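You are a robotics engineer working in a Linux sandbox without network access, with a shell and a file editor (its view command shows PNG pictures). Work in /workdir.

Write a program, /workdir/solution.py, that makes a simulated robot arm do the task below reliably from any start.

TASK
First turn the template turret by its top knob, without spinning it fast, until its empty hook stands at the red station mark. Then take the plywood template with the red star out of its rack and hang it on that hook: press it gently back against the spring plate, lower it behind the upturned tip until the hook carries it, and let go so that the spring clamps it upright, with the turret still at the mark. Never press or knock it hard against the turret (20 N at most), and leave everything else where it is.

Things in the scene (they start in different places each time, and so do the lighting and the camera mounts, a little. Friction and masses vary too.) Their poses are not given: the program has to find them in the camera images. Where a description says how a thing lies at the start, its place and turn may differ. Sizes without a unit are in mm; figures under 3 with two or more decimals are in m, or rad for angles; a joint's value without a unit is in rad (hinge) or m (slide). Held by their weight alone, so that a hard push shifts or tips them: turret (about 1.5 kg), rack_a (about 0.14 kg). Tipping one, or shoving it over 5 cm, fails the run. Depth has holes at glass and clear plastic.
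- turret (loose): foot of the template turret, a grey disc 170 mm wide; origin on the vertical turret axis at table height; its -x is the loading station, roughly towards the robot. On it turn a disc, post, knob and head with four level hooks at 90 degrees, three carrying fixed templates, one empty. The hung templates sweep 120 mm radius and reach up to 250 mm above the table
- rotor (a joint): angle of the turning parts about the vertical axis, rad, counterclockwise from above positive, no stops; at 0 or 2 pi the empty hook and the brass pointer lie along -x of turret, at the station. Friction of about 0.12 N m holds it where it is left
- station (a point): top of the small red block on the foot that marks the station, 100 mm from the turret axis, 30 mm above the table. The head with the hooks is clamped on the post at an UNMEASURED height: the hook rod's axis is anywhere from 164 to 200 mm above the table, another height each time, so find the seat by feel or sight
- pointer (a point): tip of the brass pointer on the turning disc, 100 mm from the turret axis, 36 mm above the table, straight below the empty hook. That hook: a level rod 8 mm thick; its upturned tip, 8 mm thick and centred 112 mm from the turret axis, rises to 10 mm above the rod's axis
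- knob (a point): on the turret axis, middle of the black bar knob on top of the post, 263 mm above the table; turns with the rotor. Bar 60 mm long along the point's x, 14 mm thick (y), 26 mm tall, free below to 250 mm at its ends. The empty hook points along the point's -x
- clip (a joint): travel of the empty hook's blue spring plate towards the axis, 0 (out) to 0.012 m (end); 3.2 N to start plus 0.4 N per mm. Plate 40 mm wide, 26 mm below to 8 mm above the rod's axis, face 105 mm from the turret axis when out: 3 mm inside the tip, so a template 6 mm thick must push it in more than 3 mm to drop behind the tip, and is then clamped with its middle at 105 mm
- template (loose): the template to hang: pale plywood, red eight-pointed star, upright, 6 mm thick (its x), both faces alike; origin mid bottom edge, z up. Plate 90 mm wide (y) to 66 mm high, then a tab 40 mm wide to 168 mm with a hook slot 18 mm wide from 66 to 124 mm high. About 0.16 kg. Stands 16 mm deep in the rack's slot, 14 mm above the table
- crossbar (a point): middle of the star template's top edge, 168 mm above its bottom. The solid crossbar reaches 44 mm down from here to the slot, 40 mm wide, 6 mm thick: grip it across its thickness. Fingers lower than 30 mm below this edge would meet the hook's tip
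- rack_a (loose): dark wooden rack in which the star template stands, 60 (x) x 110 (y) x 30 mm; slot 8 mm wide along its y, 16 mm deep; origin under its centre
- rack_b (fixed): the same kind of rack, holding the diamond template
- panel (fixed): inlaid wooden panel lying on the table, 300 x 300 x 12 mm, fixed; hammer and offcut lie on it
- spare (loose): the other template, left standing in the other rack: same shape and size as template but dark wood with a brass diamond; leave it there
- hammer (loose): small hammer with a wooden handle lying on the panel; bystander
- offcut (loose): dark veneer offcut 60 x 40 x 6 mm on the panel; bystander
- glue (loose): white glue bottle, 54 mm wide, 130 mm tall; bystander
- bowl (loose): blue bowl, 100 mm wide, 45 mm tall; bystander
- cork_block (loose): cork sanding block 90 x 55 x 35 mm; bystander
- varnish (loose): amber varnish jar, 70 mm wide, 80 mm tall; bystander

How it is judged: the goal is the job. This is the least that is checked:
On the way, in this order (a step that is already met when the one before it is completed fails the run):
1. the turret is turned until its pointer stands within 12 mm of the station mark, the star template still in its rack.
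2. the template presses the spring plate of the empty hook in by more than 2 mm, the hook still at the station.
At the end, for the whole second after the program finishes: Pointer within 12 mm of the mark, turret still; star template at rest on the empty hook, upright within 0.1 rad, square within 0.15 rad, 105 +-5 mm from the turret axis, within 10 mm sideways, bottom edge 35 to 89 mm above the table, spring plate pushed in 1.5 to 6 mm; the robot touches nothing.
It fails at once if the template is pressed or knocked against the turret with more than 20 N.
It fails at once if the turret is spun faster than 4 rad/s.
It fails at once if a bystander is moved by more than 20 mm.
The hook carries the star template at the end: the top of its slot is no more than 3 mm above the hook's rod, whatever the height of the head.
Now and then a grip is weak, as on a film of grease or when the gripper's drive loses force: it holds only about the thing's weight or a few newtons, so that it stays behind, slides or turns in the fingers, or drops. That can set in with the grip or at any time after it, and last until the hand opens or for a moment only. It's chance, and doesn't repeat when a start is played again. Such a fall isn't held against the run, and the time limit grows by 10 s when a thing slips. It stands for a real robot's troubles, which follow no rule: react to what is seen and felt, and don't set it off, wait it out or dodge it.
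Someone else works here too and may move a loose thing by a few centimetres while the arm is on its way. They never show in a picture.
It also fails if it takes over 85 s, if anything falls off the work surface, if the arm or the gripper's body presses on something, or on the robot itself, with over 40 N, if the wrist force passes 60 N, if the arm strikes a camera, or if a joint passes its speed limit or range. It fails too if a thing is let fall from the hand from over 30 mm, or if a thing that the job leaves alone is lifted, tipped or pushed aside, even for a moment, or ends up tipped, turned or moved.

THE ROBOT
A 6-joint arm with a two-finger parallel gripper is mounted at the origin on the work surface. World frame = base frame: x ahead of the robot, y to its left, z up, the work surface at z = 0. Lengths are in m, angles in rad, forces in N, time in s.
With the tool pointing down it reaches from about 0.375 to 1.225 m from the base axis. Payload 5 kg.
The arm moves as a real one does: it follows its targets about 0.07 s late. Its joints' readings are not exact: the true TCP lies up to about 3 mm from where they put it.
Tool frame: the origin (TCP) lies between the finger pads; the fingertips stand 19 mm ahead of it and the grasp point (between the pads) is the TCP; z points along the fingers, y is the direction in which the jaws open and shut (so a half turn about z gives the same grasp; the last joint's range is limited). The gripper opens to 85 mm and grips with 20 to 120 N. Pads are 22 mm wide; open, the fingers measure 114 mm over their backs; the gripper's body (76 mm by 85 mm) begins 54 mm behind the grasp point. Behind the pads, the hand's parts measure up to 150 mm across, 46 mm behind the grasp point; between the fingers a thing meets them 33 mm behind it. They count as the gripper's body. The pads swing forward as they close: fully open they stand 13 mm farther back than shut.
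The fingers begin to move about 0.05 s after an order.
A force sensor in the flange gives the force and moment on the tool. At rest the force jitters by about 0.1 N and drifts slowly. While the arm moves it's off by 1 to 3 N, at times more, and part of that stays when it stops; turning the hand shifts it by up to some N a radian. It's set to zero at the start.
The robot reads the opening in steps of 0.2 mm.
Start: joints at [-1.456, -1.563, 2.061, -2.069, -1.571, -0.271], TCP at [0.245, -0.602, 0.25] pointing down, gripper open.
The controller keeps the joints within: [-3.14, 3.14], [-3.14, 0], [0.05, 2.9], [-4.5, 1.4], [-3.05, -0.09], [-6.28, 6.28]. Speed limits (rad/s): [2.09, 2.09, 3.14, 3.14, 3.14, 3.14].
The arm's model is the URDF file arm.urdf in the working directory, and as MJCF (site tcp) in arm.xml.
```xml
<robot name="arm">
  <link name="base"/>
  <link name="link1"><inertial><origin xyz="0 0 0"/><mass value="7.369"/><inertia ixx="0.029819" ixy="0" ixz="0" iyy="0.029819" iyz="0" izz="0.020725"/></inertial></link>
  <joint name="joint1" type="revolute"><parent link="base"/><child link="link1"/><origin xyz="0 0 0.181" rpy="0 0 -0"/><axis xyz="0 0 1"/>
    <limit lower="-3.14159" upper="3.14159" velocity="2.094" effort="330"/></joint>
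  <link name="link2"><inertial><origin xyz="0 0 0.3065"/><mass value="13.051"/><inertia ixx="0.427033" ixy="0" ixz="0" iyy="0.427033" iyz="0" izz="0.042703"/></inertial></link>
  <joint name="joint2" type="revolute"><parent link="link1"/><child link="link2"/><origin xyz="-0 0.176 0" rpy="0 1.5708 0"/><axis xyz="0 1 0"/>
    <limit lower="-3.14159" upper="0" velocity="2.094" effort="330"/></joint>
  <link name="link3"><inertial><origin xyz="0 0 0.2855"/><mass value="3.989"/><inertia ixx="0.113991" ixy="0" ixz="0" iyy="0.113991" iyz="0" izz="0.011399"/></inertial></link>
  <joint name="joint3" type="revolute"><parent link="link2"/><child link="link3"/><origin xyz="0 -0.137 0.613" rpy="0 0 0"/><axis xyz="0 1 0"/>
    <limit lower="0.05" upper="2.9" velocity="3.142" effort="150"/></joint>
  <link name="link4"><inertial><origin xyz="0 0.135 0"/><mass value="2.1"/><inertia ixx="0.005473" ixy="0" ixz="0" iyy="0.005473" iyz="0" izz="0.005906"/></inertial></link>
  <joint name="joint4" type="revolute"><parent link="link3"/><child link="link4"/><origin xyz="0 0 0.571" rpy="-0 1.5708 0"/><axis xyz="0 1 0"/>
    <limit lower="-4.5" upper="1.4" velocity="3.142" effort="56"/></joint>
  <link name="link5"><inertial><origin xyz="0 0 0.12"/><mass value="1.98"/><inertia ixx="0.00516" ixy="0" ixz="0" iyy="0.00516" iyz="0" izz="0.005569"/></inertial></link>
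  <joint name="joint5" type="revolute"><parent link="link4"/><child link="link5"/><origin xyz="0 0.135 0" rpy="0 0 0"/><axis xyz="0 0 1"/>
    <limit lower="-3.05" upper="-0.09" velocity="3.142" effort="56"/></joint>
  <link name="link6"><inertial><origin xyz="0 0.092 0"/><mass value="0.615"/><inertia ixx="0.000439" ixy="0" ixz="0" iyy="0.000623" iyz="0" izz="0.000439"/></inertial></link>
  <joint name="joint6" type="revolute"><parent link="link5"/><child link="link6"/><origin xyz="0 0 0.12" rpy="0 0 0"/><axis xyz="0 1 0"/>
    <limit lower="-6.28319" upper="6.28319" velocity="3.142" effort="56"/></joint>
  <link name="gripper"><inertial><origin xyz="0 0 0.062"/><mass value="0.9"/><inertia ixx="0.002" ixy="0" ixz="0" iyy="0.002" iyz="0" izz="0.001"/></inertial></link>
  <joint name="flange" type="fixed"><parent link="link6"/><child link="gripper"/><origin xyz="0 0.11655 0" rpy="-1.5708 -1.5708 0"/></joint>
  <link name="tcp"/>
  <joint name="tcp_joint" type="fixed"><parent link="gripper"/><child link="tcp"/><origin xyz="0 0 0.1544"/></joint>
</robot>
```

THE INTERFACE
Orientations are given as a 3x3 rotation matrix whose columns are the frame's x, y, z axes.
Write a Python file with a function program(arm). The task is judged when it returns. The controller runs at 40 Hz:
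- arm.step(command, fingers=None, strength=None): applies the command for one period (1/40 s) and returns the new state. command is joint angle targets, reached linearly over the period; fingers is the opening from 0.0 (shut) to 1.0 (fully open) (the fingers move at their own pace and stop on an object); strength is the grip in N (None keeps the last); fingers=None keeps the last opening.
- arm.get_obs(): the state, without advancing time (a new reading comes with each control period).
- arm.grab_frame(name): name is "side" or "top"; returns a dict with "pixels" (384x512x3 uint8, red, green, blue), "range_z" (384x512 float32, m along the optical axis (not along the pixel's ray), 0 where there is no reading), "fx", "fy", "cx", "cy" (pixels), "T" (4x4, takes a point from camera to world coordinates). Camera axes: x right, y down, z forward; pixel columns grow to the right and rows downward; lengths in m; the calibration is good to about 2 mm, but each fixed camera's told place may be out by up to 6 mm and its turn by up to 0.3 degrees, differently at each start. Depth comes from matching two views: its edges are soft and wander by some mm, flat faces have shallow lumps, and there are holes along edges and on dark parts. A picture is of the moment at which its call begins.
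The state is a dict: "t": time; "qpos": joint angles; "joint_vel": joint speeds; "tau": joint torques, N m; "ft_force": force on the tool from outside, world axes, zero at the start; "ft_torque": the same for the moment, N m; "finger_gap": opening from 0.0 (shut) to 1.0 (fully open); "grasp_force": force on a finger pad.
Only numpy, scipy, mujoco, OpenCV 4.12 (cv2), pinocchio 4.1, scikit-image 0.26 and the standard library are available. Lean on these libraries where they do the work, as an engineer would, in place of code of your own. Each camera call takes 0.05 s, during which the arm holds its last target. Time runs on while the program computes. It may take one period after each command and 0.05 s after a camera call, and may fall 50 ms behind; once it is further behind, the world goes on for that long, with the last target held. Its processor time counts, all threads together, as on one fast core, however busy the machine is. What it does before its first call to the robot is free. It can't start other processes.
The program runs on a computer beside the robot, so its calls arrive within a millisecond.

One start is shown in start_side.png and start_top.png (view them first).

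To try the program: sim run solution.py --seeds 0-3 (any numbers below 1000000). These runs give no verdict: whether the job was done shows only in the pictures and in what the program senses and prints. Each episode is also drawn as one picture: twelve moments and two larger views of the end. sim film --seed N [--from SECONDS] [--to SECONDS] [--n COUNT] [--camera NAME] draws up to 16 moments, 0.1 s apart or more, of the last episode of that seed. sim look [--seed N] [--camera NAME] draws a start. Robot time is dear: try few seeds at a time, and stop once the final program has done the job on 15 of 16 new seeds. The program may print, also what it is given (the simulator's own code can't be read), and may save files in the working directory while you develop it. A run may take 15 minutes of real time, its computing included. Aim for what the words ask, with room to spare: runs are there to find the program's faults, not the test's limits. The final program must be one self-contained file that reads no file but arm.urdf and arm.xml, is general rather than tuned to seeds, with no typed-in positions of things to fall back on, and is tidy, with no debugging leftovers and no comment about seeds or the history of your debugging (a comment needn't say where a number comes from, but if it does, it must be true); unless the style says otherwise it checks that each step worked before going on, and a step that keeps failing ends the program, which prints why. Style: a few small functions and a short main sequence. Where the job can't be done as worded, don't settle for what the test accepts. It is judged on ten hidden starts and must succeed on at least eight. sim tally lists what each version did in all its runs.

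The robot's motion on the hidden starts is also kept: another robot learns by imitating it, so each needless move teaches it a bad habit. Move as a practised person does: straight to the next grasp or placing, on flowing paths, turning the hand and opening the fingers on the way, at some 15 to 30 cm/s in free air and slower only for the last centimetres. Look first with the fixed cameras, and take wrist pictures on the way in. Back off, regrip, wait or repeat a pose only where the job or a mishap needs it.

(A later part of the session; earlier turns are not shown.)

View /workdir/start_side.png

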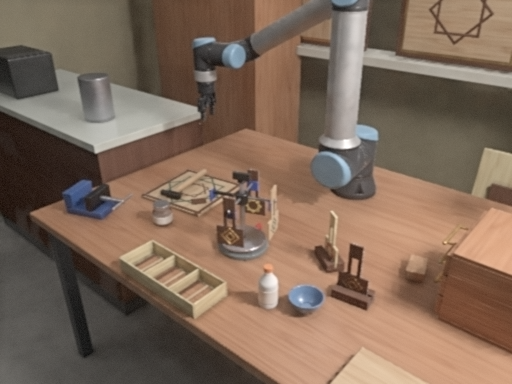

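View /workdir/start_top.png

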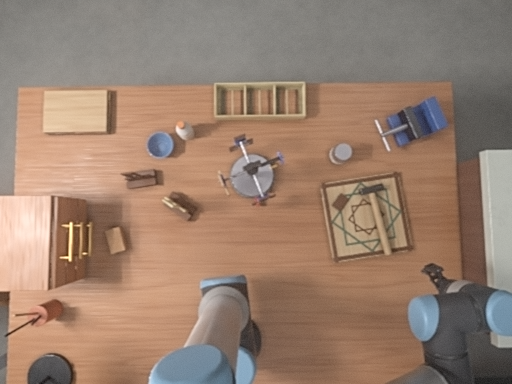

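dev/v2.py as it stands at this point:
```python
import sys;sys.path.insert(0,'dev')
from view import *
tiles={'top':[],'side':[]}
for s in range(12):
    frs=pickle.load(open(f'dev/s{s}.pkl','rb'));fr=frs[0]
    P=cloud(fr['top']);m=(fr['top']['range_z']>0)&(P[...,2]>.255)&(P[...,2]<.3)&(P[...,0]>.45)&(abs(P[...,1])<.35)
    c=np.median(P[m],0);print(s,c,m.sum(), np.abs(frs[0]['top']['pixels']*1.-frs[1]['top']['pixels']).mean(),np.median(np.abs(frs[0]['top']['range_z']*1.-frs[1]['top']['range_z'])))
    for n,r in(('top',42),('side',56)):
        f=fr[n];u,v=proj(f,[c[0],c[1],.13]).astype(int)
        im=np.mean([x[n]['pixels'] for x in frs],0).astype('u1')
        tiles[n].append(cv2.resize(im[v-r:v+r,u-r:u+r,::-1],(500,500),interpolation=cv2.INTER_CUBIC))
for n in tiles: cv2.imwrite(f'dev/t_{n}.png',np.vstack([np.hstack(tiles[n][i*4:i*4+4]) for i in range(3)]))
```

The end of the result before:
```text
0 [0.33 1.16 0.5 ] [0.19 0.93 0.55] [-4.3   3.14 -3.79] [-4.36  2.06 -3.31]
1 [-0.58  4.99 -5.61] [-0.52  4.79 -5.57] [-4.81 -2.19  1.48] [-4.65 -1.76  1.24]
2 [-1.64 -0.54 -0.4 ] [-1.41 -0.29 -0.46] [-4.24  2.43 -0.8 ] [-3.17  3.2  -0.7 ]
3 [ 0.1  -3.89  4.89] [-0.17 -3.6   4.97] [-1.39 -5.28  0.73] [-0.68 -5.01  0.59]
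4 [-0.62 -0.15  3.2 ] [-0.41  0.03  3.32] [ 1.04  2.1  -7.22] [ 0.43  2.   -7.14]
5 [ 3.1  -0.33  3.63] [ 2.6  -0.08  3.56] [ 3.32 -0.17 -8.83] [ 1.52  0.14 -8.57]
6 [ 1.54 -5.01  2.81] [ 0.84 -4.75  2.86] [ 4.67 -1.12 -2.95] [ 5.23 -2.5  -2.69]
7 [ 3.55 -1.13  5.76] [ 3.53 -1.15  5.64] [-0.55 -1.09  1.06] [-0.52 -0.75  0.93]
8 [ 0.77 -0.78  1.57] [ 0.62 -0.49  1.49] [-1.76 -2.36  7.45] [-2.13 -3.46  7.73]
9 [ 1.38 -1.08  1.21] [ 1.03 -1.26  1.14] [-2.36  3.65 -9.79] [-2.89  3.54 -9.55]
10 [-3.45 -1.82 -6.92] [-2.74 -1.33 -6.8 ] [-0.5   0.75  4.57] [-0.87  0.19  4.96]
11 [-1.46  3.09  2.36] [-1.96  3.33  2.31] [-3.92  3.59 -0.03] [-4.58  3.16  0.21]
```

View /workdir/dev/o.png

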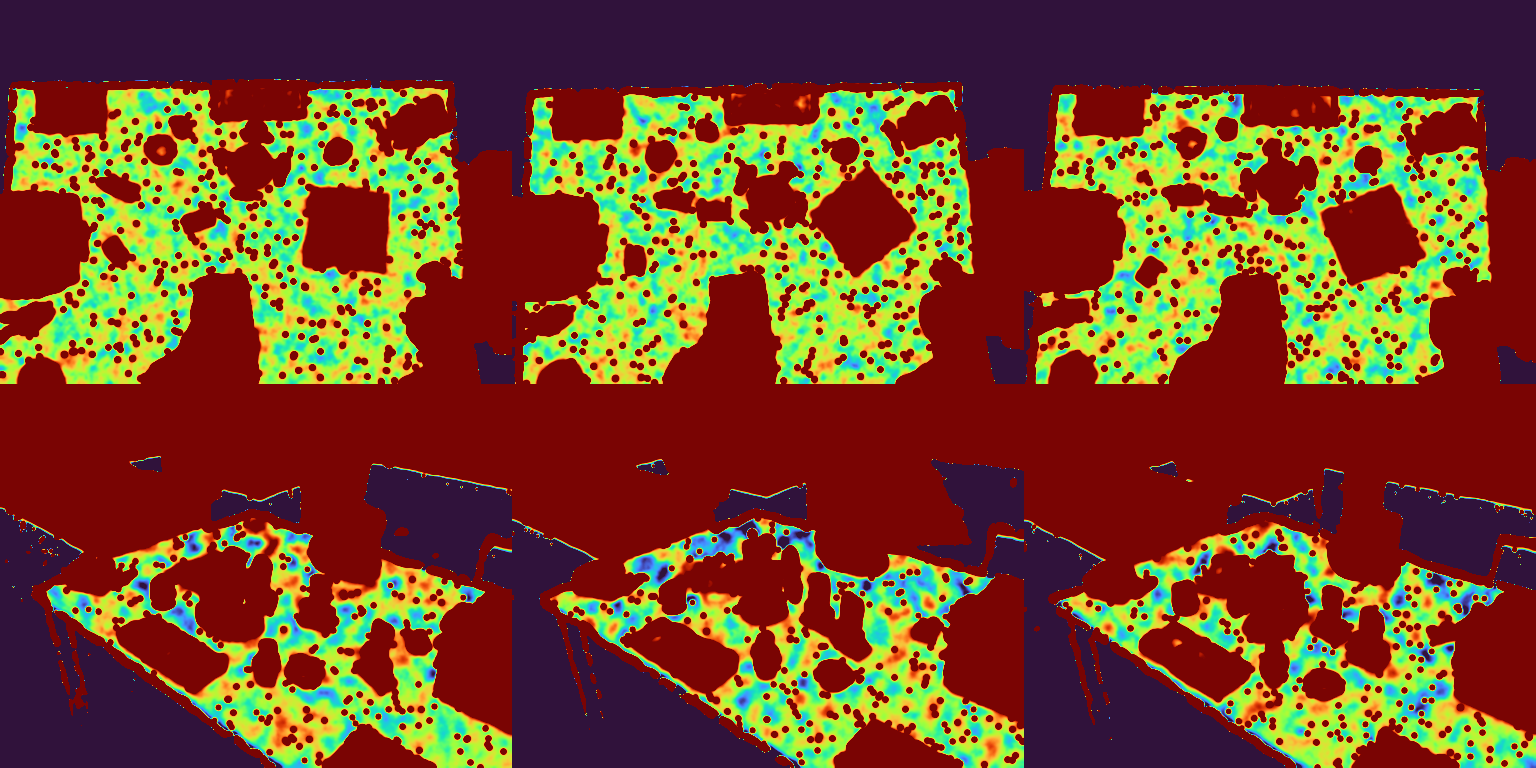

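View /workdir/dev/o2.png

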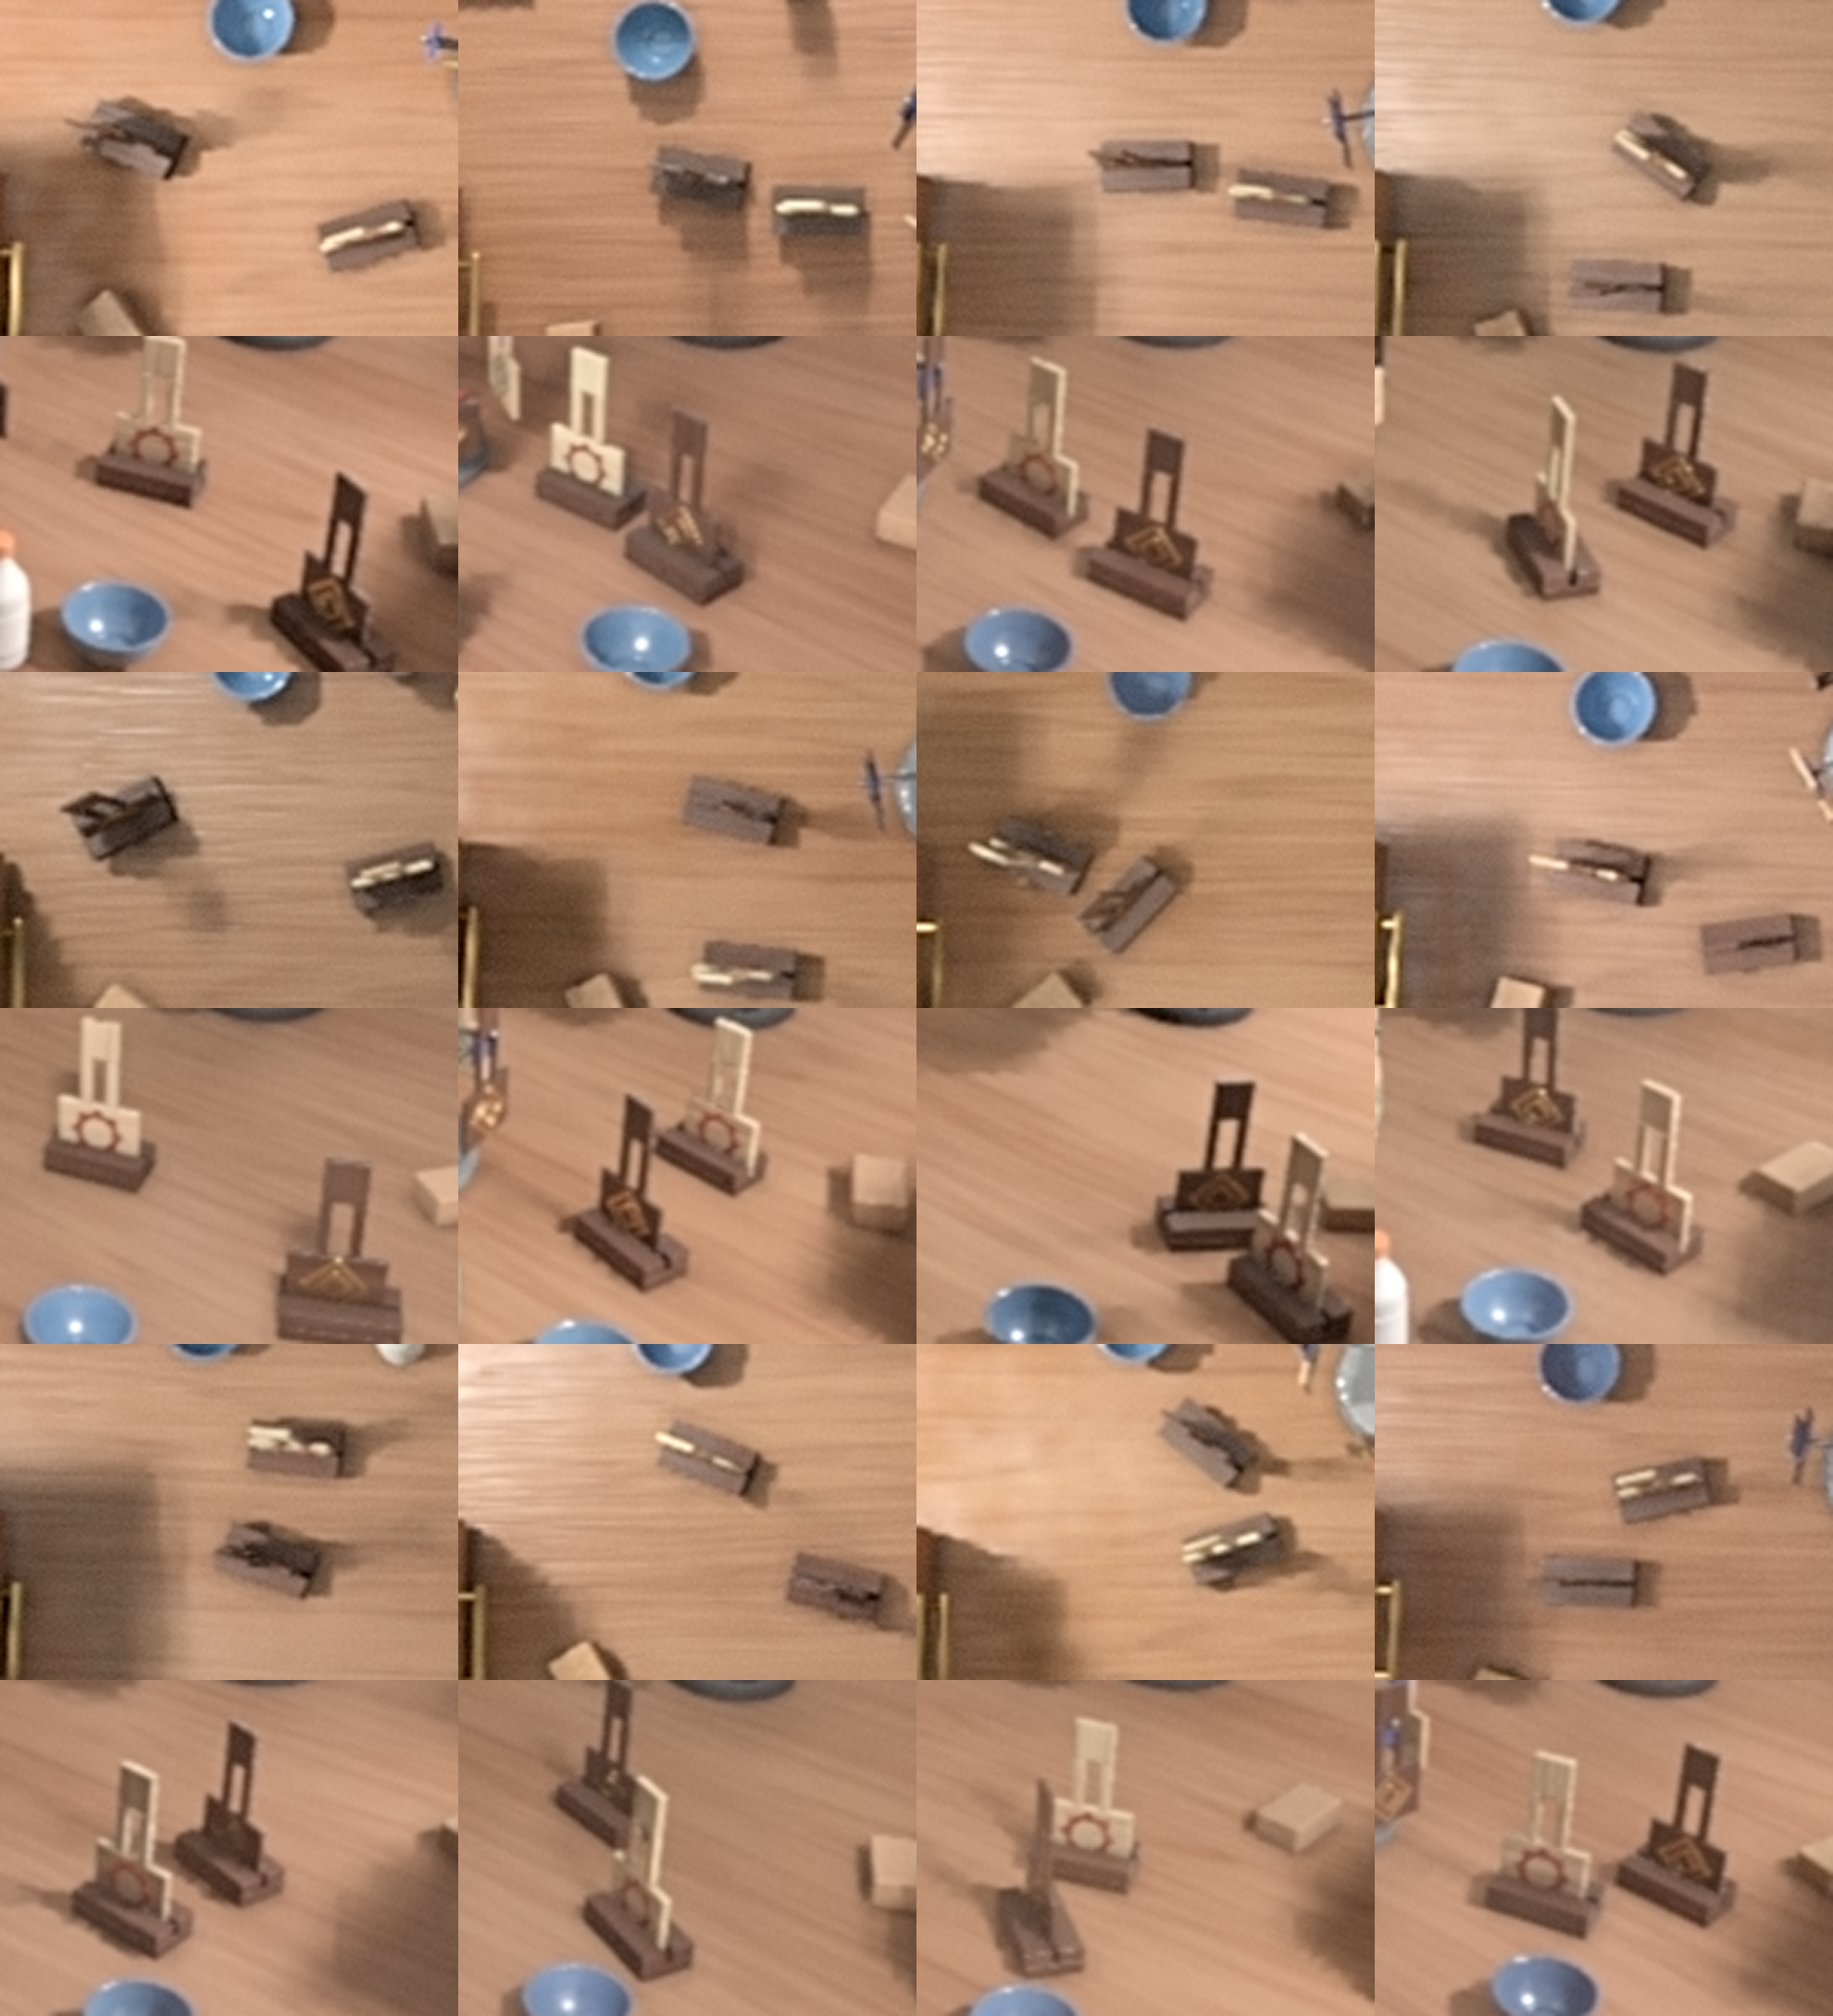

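```bash
cd /workdir; cat > dev/vision.py <<'E'
import cv2
import mujoco
import numpy as np
from scipy import ndimage
from scipy.spatial.transform import Rotation

X, Y, Z, YAW, LEAN, TILT, HEAD = range(7)


def rotation(pose):
    return Rotation.from_euler("ZYX", pose[..., YAW:HEAD]).as_matrix()


def heading(angle):
    return np.array([np.cos(angle), np.sin(angle), 0.0])


def wrap(angle, period=2 * np.pi):
    return (angle + period / 2) % period - period / 2


def pose_of(position, yaw=0.0, lean=0.0, tilt=0.0, head=0.0):
    return np.r_[position, yaw, lean, tilt, head]


class Shape:
    """Boxes and upright cylinders, given in mm as (kind, centre, size, colour, rides on the head)."""

    def __init__(self, parts):
        xml, edges, skin = ["", ""], [], []
        self.colours = sorted({part[3] for part in parts})
        for kind, centre, size, colour, rides in parts:
            centre, half = np.array(centre) / 1000, np.array(size) / 2000
            extent = half - 2e-4 if kind == "box" else half[1:] - 2e-4
            xml[rides] += f'<geom type="{kind}" pos="{" ".join(map(str, centre))}" size="{" ".join(map(str, extent))}"/>'
            for point, tangent in (self.box_edges if kind == "box" else self.rims)(half):
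                edges.append(np.r_[centre + point, tangent, rides])
            counts = np.maximum(np.round(half / 0.011), 1)
            for index in np.ndindex(*counts.astype(int)):
                cell = (2 * np.array(index) + 1) / counts - 1
                if kind == "box" or np.hypot(*cell[:2]) < 0.9:
                    skin.append(np.r_[centre + half * cell, self.colours.index(colour), rides])
        self.model = mujoco.MjModel.from_xml_string(
            f'<mujoco><worldbody>{xml[0]}<body mocap="true">{xml[1]}</body></worldbody></mujoco>')
        self.data = mujoco.MjData(self.model)
        self.edges, self.skin = np.array(edges), np.array(skin)
        buried = np.zeros(len(edges), int)
        for kind, centre, size, _, rides in parts:
            inside = (abs(self.edges[:, :3] * 1000 - centre) < np.array(size) / 2 + 0.01).all(1)
            buried += inside & (self.edges[:, -1] == rides) & (kind == "box")
        self.edges = self.edges[buried < 2]

    @staticmethod
    def box_edges(half):
        for axis in range(3):
            count = round(half[axis] / 0.003)
            for along in (2 * np.arange(count) + 1) / count - 1 if count > 1 else []:
                for a, b in ((1, 1), (1, -1), (-1, 1), (-1, -1)):
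                    yield half * np.roll([along, a, b], axis), np.eye(3)[axis]

    @staticmethod
    def rims(half):
        for angle in np.linspace(0, 2 * np.pi, round(half[0] / 0.001), endpoint=False):
            for side in (1, -1):
                yield half * (heading(angle) + [0, 0, side]), heading(angle + np.pi / 2)

    @staticmethod
    def place(samples, poses):
        """World positions of the samples, for one pose or a stack of poses."""
        points = samples[:, :3] @ np.swapaxes(rotation(poses), -1, -2) + poses[..., None, :3]
        points[..., 2] += samples[:, -1] * poses[..., HEAD, None]
        return points

    def exposed(self, points, pose, eye):
        """Which world points the shape at this pose does not hide from the eye."""
        self.data.mocap_pos[0, 2] = pose[HEAD]
        mujoco.mj_kinematics(self.model, self.data)
        rays = (points - eye) @ rotation(pose)
        hit, geom = np.empty(len(rays)), np.empty(len(rays), np.int32)
        mujoco.mj_multiRay(self.model, self.data, (eye - pose[:3]) @ rotation(pose), rays.ravel(), None, 1, -1,
                           geom, hit, None, len(rays), 10.0)
        return (hit < 0) | (hit > 1)


def template_boxes(x, z):
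    return [((x, 0, z + 33), (6, 90, 66)), ((x, 14.5, z + 95), (6, 11, 58)),
            ((x, -14.5, z + 95), (6, 11, 58)), ((x, 0, z + 146), (6, 40, 44))]


def turret_parts():
    parts = [("cylinder", (0, 0, FT/2), (170, 170, FT), "any", 0), ("cylinder", (0, 0, DT-DH/2), (DD, DD, DH), "any", 0),
             ("cylinder", (0, 0, 0), (40, 40, 32), "any", 1), ("box", (0, 0, 263), (60, 14, 26), "any", 0)]
    for quarter in range(4):
        turn = np.round(rotation(pose_of([0, 0, 0], quarter * np.pi / 2)))
        boxes = [((57, 0, 0), (74, 8, 8), "any"), ((100 if quarter else 103, 0, -9), (4, 40, 34), "blue")]
        if quarter:
            boxes += [(centre, size, "any") for centre, size in template_boxes(105, -120)]
        parts += [("box", turn @ centre, abs(turn @ size), colour, 1) for centre, size, colour in boxes]
    return parts

FT,DT,DH,DD=20,36,12,156
TURRET = Shape(turret_parts())
TEMPLATE = Shape([("box", centre, size, "pale", 0) for centre, size in template_boxes(0, -168)])
RACKED = Shape([("box", centre, size, "pale", 0) for centre, size in template_boxes(0, -168)]
               + [("box", (0, 0, -167), (60, 110, 30), "any", 0)])


class View:
    """One picture; `fix` is the world-frame correction to the camera's told pose."""

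    def __init__(self, frame, fix=np.eye(4)):
        self.pixels, self.depth, self.T = frame["pixels"], frame["range_z"], fix @ frame["T"]
        self.focal, self.centre = np.array([frame["fx"], frame["fy"]]), np.array([frame["cx"], frame["cy"]])
        self.lab = cv2.cvtColor(self.pixels, cv2.COLOR_RGB2LAB).astype(np.float32) * np.float32([1, 3, 3])
        self.masks = None

    def project(self, points):
        local = (points - self.T[:3, 3]) @ self.T[:3, :3]
        return local[..., :2] / local[..., 2:] * self.focal + self.centre, local[..., 2]

    def cloud(self):
        v, u = np.indices(self.depth.shape)
        rays = np.dstack([(np.dstack([u, v]) - self.centre) / self.focal, np.ones(u.shape)])
        return (rays * np.where(self.depth > 0, self.depth, np.nan)[..., None]) @ self.T[:3, :3].T + self.T[:3, 3]

    def mask(self, colour):
        if self.masks is None:
            hue, saturation, value = cv2.split(cv2.cvtColor(self.pixels, cv2.COLOR_RGB2HSV_FULL))
            wood = np.median(hue[(saturation > 70) & (value > 110) & (hue < 40)][::7])
            self.masks = {"any": np.zeros(hue.shape, bool),
                          "blue": (hue > 150) & (hue < 185) & (saturation > 70),
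                          "pale": (hue > wood + 4) & (hue < 45) & (saturation > 30) & (value > 90),
                          "red": ((hue < 6) | (hue > 240)) & (saturation > 110) & (value > 90)}
        return self.masks[colour]


def sample(image, uv, mode=cv2.INTER_NEAREST):
    return cv2.remap(image, uv.astype(np.float32), None, mode)


def levelling(view):
    """The correction that brings the table, as this camera sees it, to z = 0."""
    points = view.cloud()[::2, ::2].reshape(-1, 3)
    points = points[(abs(points[:, 2]) < 0.025) & (np.hypot(points[:, 0], points[:, 1]) < 1.1)]
    eye = view.T[:3, 3]
    terms, plane = np.c_[points[:, :2] - eye[:2], np.ones(len(points))], np.r_[0, 0, np.median(points[:, 2])]
    for band in (0.012, 0.008, 0.007, 0.007):
        flat = abs(terms @ plane - points[:, 2]) < band
        plane = np.linalg.lstsq(terms[flat], points[flat, 2], rcond=None)[0]
    fix = np.eye(4)
    fix[:3, :3] = Rotation.from_rotvec([-plane[1], plane[0], 0]).as_matrix()
    fix[:3, 3] = eye - fix[:3, :3] @ eye - [0, 0, plane[2]]
    return fix


def agreement(shape, poses, views):
    """How well depth and colour bear out the shape at each pose: 0 or less where it is not."""
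    points, score = shape.place(shape.skin, poses), 0.0
    for view in views:
        uv, distance = view.project(points)
        depth = sample(view.depth, uv)
        behind = np.where(depth > 0, depth - distance, -1)
        score += ((abs(behind) < 0.02) * 1.0 - (behind > 0.03)).mean(1)
        for index, colour in enumerate(shape.colours):
            if colour != "any":
                score += sample(view.mask(colour).view(np.uint8), uv[:, shape.skin[:, 3] == index]).mean(1)
    return score / len(views)


def around(poses, steps):
    """All poses on a grid about the given ones; steps maps a coordinate to its offsets."""
    poses = np.atleast_2d(poses)
    for axis, offsets in steps.items():
        poses = (poses[:, None] + np.outer(offsets, np.eye(7)[axis])).reshape(-1, 7)
    return poses


def search(shape, poses, views, steps):
    """The best of the poses, improved on ever finer grids along the coordinates in steps."""
    for scale in (1, 0.6, 0.35, 0.2, 0):
        scores = np.concatenate([agreement(shape, poses[i:i + 500], views) for i in range(0, len(poses), 500)])
        best = poses[scores.argmax()]
        poses = around(best, {axis: scale * step * np.array([0, -1, 1]) for axis, step in steps.items()})
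    return best, scores.max()


def refine(shape, pose, views, spread, widths=(2.0, 1.5, 1.0, 0.7, 0.6)):
    """Snap the shape's visible edges to the pictures' edges. spread: free coordinates and how far they may be off."""
    free, sigma = list(spread), np.array(list(spread.values()))
    start, pose, offsets = pose, pose.copy(), np.arange(-5, 5.1, 0.5)
    shown = [shape.edges[shape.exposed(shape.place(shape.edges, pose), pose, view.T[:3, 3])] for view in views]
    for width in widths:
        lhs, rhs, support = np.diag(1 / sigma ** 2), (start - pose)[free] / sigma ** 2, []
        for view, edges in zip(views, shown):
            points = shape.place(edges, np.vstack([pose, pose + 1e-5 * np.eye(7)[free]]))
            uv, distance = view.project(points)
            along = view.project(points[0] + 1e-3 * edges[:, 3:6] @ rotation(pose).T)[0] - uv[0]
            length = np.linalg.norm(along, axis=1)
            normal = along[:, ::-1] * [1, -1] / length[:, None]
            jacobian = np.einsum("knd,nd->nk", uv[1:] - uv[0], normal) / 1e-5
            profile = sample(view.lab, uv[0][:, None] + offsets[:, None] * normal[:, None], cv2.INTER_CUBIC)
            contrast = np.linalg.norm(profile[:, 2:] - profile[:, :-2], axis=2) ** 2
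            depth = sample(view.depth, uv[:1])[0]
            clear = length / length.max() * ((depth == 0) | (depth > distance[0] - 0.05))
            step = np.zeros(len(free))
            pull = contrast * np.exp(-0.5 * (offsets[1:-1] / width) ** 2)
            total = pull.sum(1) + 1e-6
            weight = clear * total / (total + 600 * width)
            lhs += jacobian.T * weight @ jacobian
            rhs += jacobian.T * weight @ (pull @ offsets[1:-1] / total) * 1.6
            support.append(weight.sum() / clear.sum())
        pose[free] += np.linalg.solve(lhs, rhs)
    return pose


def spots(points, cell):
    return np.unique(np.round(points[:, :2] / cell), axis=0) * cell


def in_reach(points):
    return (points[..., 0] > 0.2) & (abs(np.hypot(points[..., 0], points[..., 1]) - 0.7) < 0.35)

TURRET_FREE = {X: 0.01, Y: 0.01, YAW: 0.1, HEAD: 0.01}
RACK_FREE = {X: 0.01, Y: 0.01, YAW: 0.15}

def find_turret(views):
    cloud = views[0].cloud()
    labels, count = ndimage.label((abs(cloud[..., 2] - 0.27) < 0.015) & in_reach(cloud) & (views[0].pixels.max(2) < 130))
    blobs = [cloud[labels == k] for k in range(1, count + 1)]
    knobs = [pose_of([*np.median(blob, axis=0)[:2], 0], head=0.182) for blob in blobs if 8 < len(blob) < 200]
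    poses = around(knobs, {YAW: np.arange(0, 2 * np.pi, 0.1), HEAD: [-0.012, 0, 0.012]})
    return search(TURRET, poses, views, TURRET_FREE)


def find_template(views, turret):
    points = np.vstack([view.cloud()[view.mask("pale")] for view in views])
    points = points[(abs(points[:, 2] - 0.13) < 0.06) & in_reach(points) & (np.linalg.norm(points[:, :2] - turret[:2], axis=1) > 0.14)]
    poses = around([pose_of([*xy, 0.182]) for xy in spots(points, 0.012)], {YAW: np.arange(-1.5, 1.6, 0.26)})
    return search(RACKED, poses, views, RACK_FREE)
E
cat > dev/tv.py <<'E'
import sys,pickle,time;sys.path.insert(0,'dev')
from vision import *
np.set_printoptions(precision=1,suppress=True,linewidth=200)
def overlay(view,shape,pose,c,r,size=500):
    u,v=view.project(np.array(c))[0].astype(int);k=size/(2*r)
    im=cv2.resize(view.pixels[v-r:v+r,u-r:u+r,::-1],(size,size),interpolation=cv2.INTER_CUBIC)
    P=shape.place(shape.edges,pose);P=P[shape.exposed(P,pose,view.T[:3,3])]
    for p in (view.project(P)[0]-[u-r,v-r]+.5)*k-.5: cv2.circle(im,tuple(np.round(p).astype(int).tolist()),1,(0,255,0),-1)
    return im
if __name__=="__main__":
  T=[[],[],[],[]]
  for s in range(12):
    fr=pickle.load(open(f'dev/s{s}.pkl','rb'))[0];t0=time.process_time()
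    views=[View(fr[n],levelling(View(fr[n]))) for n in('top','side')];t1=time.process_time()
    tu,sc=find_turret(views);t2=time.process_time();te,sc2=find_template(views,tu);t3=time.process_time()
    W=(2,2,1.5,1.5,1,1,.7,.7,.6,.6)
    a=[refine(TURRET,tu,[v],TURRET_FREE,W) for v in views];t4=time.process_time()
    b=[refine(RACKED,te,[v],RACK_FREE,W) for v in views]
    I=[0,1,3,6]
    print(s,np.diff([t0,t1,t2,t3,t4])*1000,'%.2f %.2f'%(sc,sc2),a[1][I]*1000,'coarse',(tu-a[1])[I]*1000,'t-s',(a[0]-a[1])[I]*1000,'| rack t-s',(b[0]-b[1])[I[:3]]*1000,'coarse',(te-b[1])[I[:3]]*1000)
    for i in(0,1):
        T[i].append(overlay(views[i],TURRET,a[i],[*tu[:2],.13],(42,56)[i]));T[2+i].append(overlay(views[i],RACKED,b[i],[*te[:2],.09],(28,40)[i]))
  for k in range(4): cv2.imwrite(f'dev/o{k}.png',np.vstack([np.hstack(T[k][i*4:i*4+4]) for i in range(3)]))
E
python -c "import mujoco;print(mujoco.__version__,mujoco.mj_multiRay.__doc__)"; python dev/tv.py
```

```text
3.10.0 mj_multiRay(m: mujoco._structs.MjModel, d: mujoco._structs.MjData, pnt: typing.Annotated[numpy.typing.NDArray[numpy.float64], "[3, 1]"], vec: typing.Annotated[numpy.typing.NDArray[numpy.float64], "[m, 1]"], geomgroup: typing.Annotated[numpy.typing.NDArray[numpy.uint8], "[6, 1]"] | None, flg_static: bool, bodyexclude: typing.SupportsInt | typing.SupportsIndex, geomid: typing.Annotated[numpy.typing.NDArray[numpy.int32], "[m, 1]", "flags.writeable"], dist: typing.Annotated[numpy.typing.NDArray[numpy.float64], "[m, 1]", "flags.writeable"], normal: typing.Annotated[numpy.typing.NDArray[numpy.float64], "[m, 1]", "flags.writeable"] | None, nray: typing.SupportsInt | typing.SupportsIndex, cutoff: typing.SupportsFloat | typing.SupportsIndex) -> None

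Intersect multiple rays emanating from a single point, compute normals if given. Similar semantics to mj_ray, but vec, normal and dist are arrays. Geoms further than cutoff are ignored.

0 [194.4  49.6  40.4  44.6] 0.67 0.81 [ 639.   -78.7 1405.6  165.7] coarse [ 7.2  4.8 -5.6  4.3] t-s [7.7 7.5 6.  1.7] | rack t-s [ 4.8 17.7 69.8] coarse [  5.4  16.8 172.1]
1 [51.3 39.5 31.4 43.1] 0.41 1.46 [ 534.8  -88.7 5681.6  177.9] coarse [-2.  -1.2 18.4  2.6] t-s [ -2.3   1.4 -20.7  -4.9] | rack t-s [ -3.6   4.6 -34.2] coarse [  -2.5   -2.5 -115.5]
2 [46.6 42.7 34.6 39.3] 0.42 0.92 [608.7 -66.5 214.9 175.5] coarse [ -3.8   4.6 -54.9   0.5] t-s [ -6.5   6.7 -41.1   1.4] | rack t-s [   8.2    8.  -210.3] coarse [   5.2   21.7 -154.4]
3 [53.6 39.2 26.6 40.8] 0.44 0.67 [ 558.7 -134.7 4587.1  178.1] coarse [  4.8   1.6 -47.1   3.9] t-s [  4.9  -0.1 -19.8  -1.8] | rack t-s [-0.9 25.2  1.8] coarse [  0.2  -2.2 168.7]
4 [49.7 49.3 29.5 39.6] 0.62 0.77 [ 681.7 -117.2 4259.4  180.1] coarse [3.8 2.8 5.6 1.9] t-s [ 2.   9.  -7.5 -1.3] | rack t-s [ 4.3  8.3 22.9] coarse [5.1 6.3 5.3]
5 [42.  44.3 29.5 37.7] 0.55 0.71 [604.  -54.4 174.3 189.6] coarse [4.  4.5 0.7 0.9] t-s [ -0.6   3.1 -22.4   3.5] | rack t-s [ -0.   -3.3 -10.8] coarse [-3.2  4.9 55.8]
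6 [54.1 40.7 26.2 36.8] 0.64 0.56 [ 678.2 -143.4 1938.7  183.7] coarse [  4.4   2.5 -18.7   5.8] t-s [ 3.3  2.9 16.   5. ] | rack t-s [ -7.8   1.3 963.9] coarse [ -2.4  -3.4 284.1]
7 [49.3 43.  25.6 38.4] 0.42 0.71 [ 646.8  -67.4 5262.9  188.5] coarse [ 0.   4.2 37.1  2. ] t-s [-1.8  9.6  0.8  2.4] | rack t-s [  3.7  -1.6 222.1] coarse [-2.  -1.6 26.4]
8 [44.4 38.3 28.6 34.4] 0.49 0.83 [ 593.7 -172.  1652.3  175.6] coarse [-2.3  2.8 42.7 -2.1] t-s [0.7 0.8 1.9 2.4] | rack t-s [-3.5 -0.1 85. ] coarse [ -5.5  -2.3 -14.9]
9 [43.2 39.7 26.4 36.4] 0.43 0.73 [ 641.6 -195.3  998.3  199.4] coarse [  1.3  12.8 -13.3   6.6] t-s [ 0.4 10.1  0.2  1.9] | rack t-s [ 7.3  9.6 -7.3] coarse [  5.2   5.5 -49.7]
10 [45.6 37.5 29.5 38.2] 0.38 0.57 [ 711.2  -32.9 2961.8  198.1] coarse [ -2.3   5.4 -21.8   1.9] t-s [ -7.7   6.2 -13.6   4.5] | rack t-s [  -9.   -19.6 -173.8] coarse [  -9.1  -10.  -442. ]
11 [44.7 42.4 28.2 38.2] 0.38 0.86 [ 597.3  -62.3 6112.6  168.9] coarse [-0.8 -3.9 42.4 -2.4] t-s [ 0.5 -5.7 -8.7 -5.9] | rack t-s [ -1.   10.4 -53.7] coarse [10.6 27.  -2.9]
```

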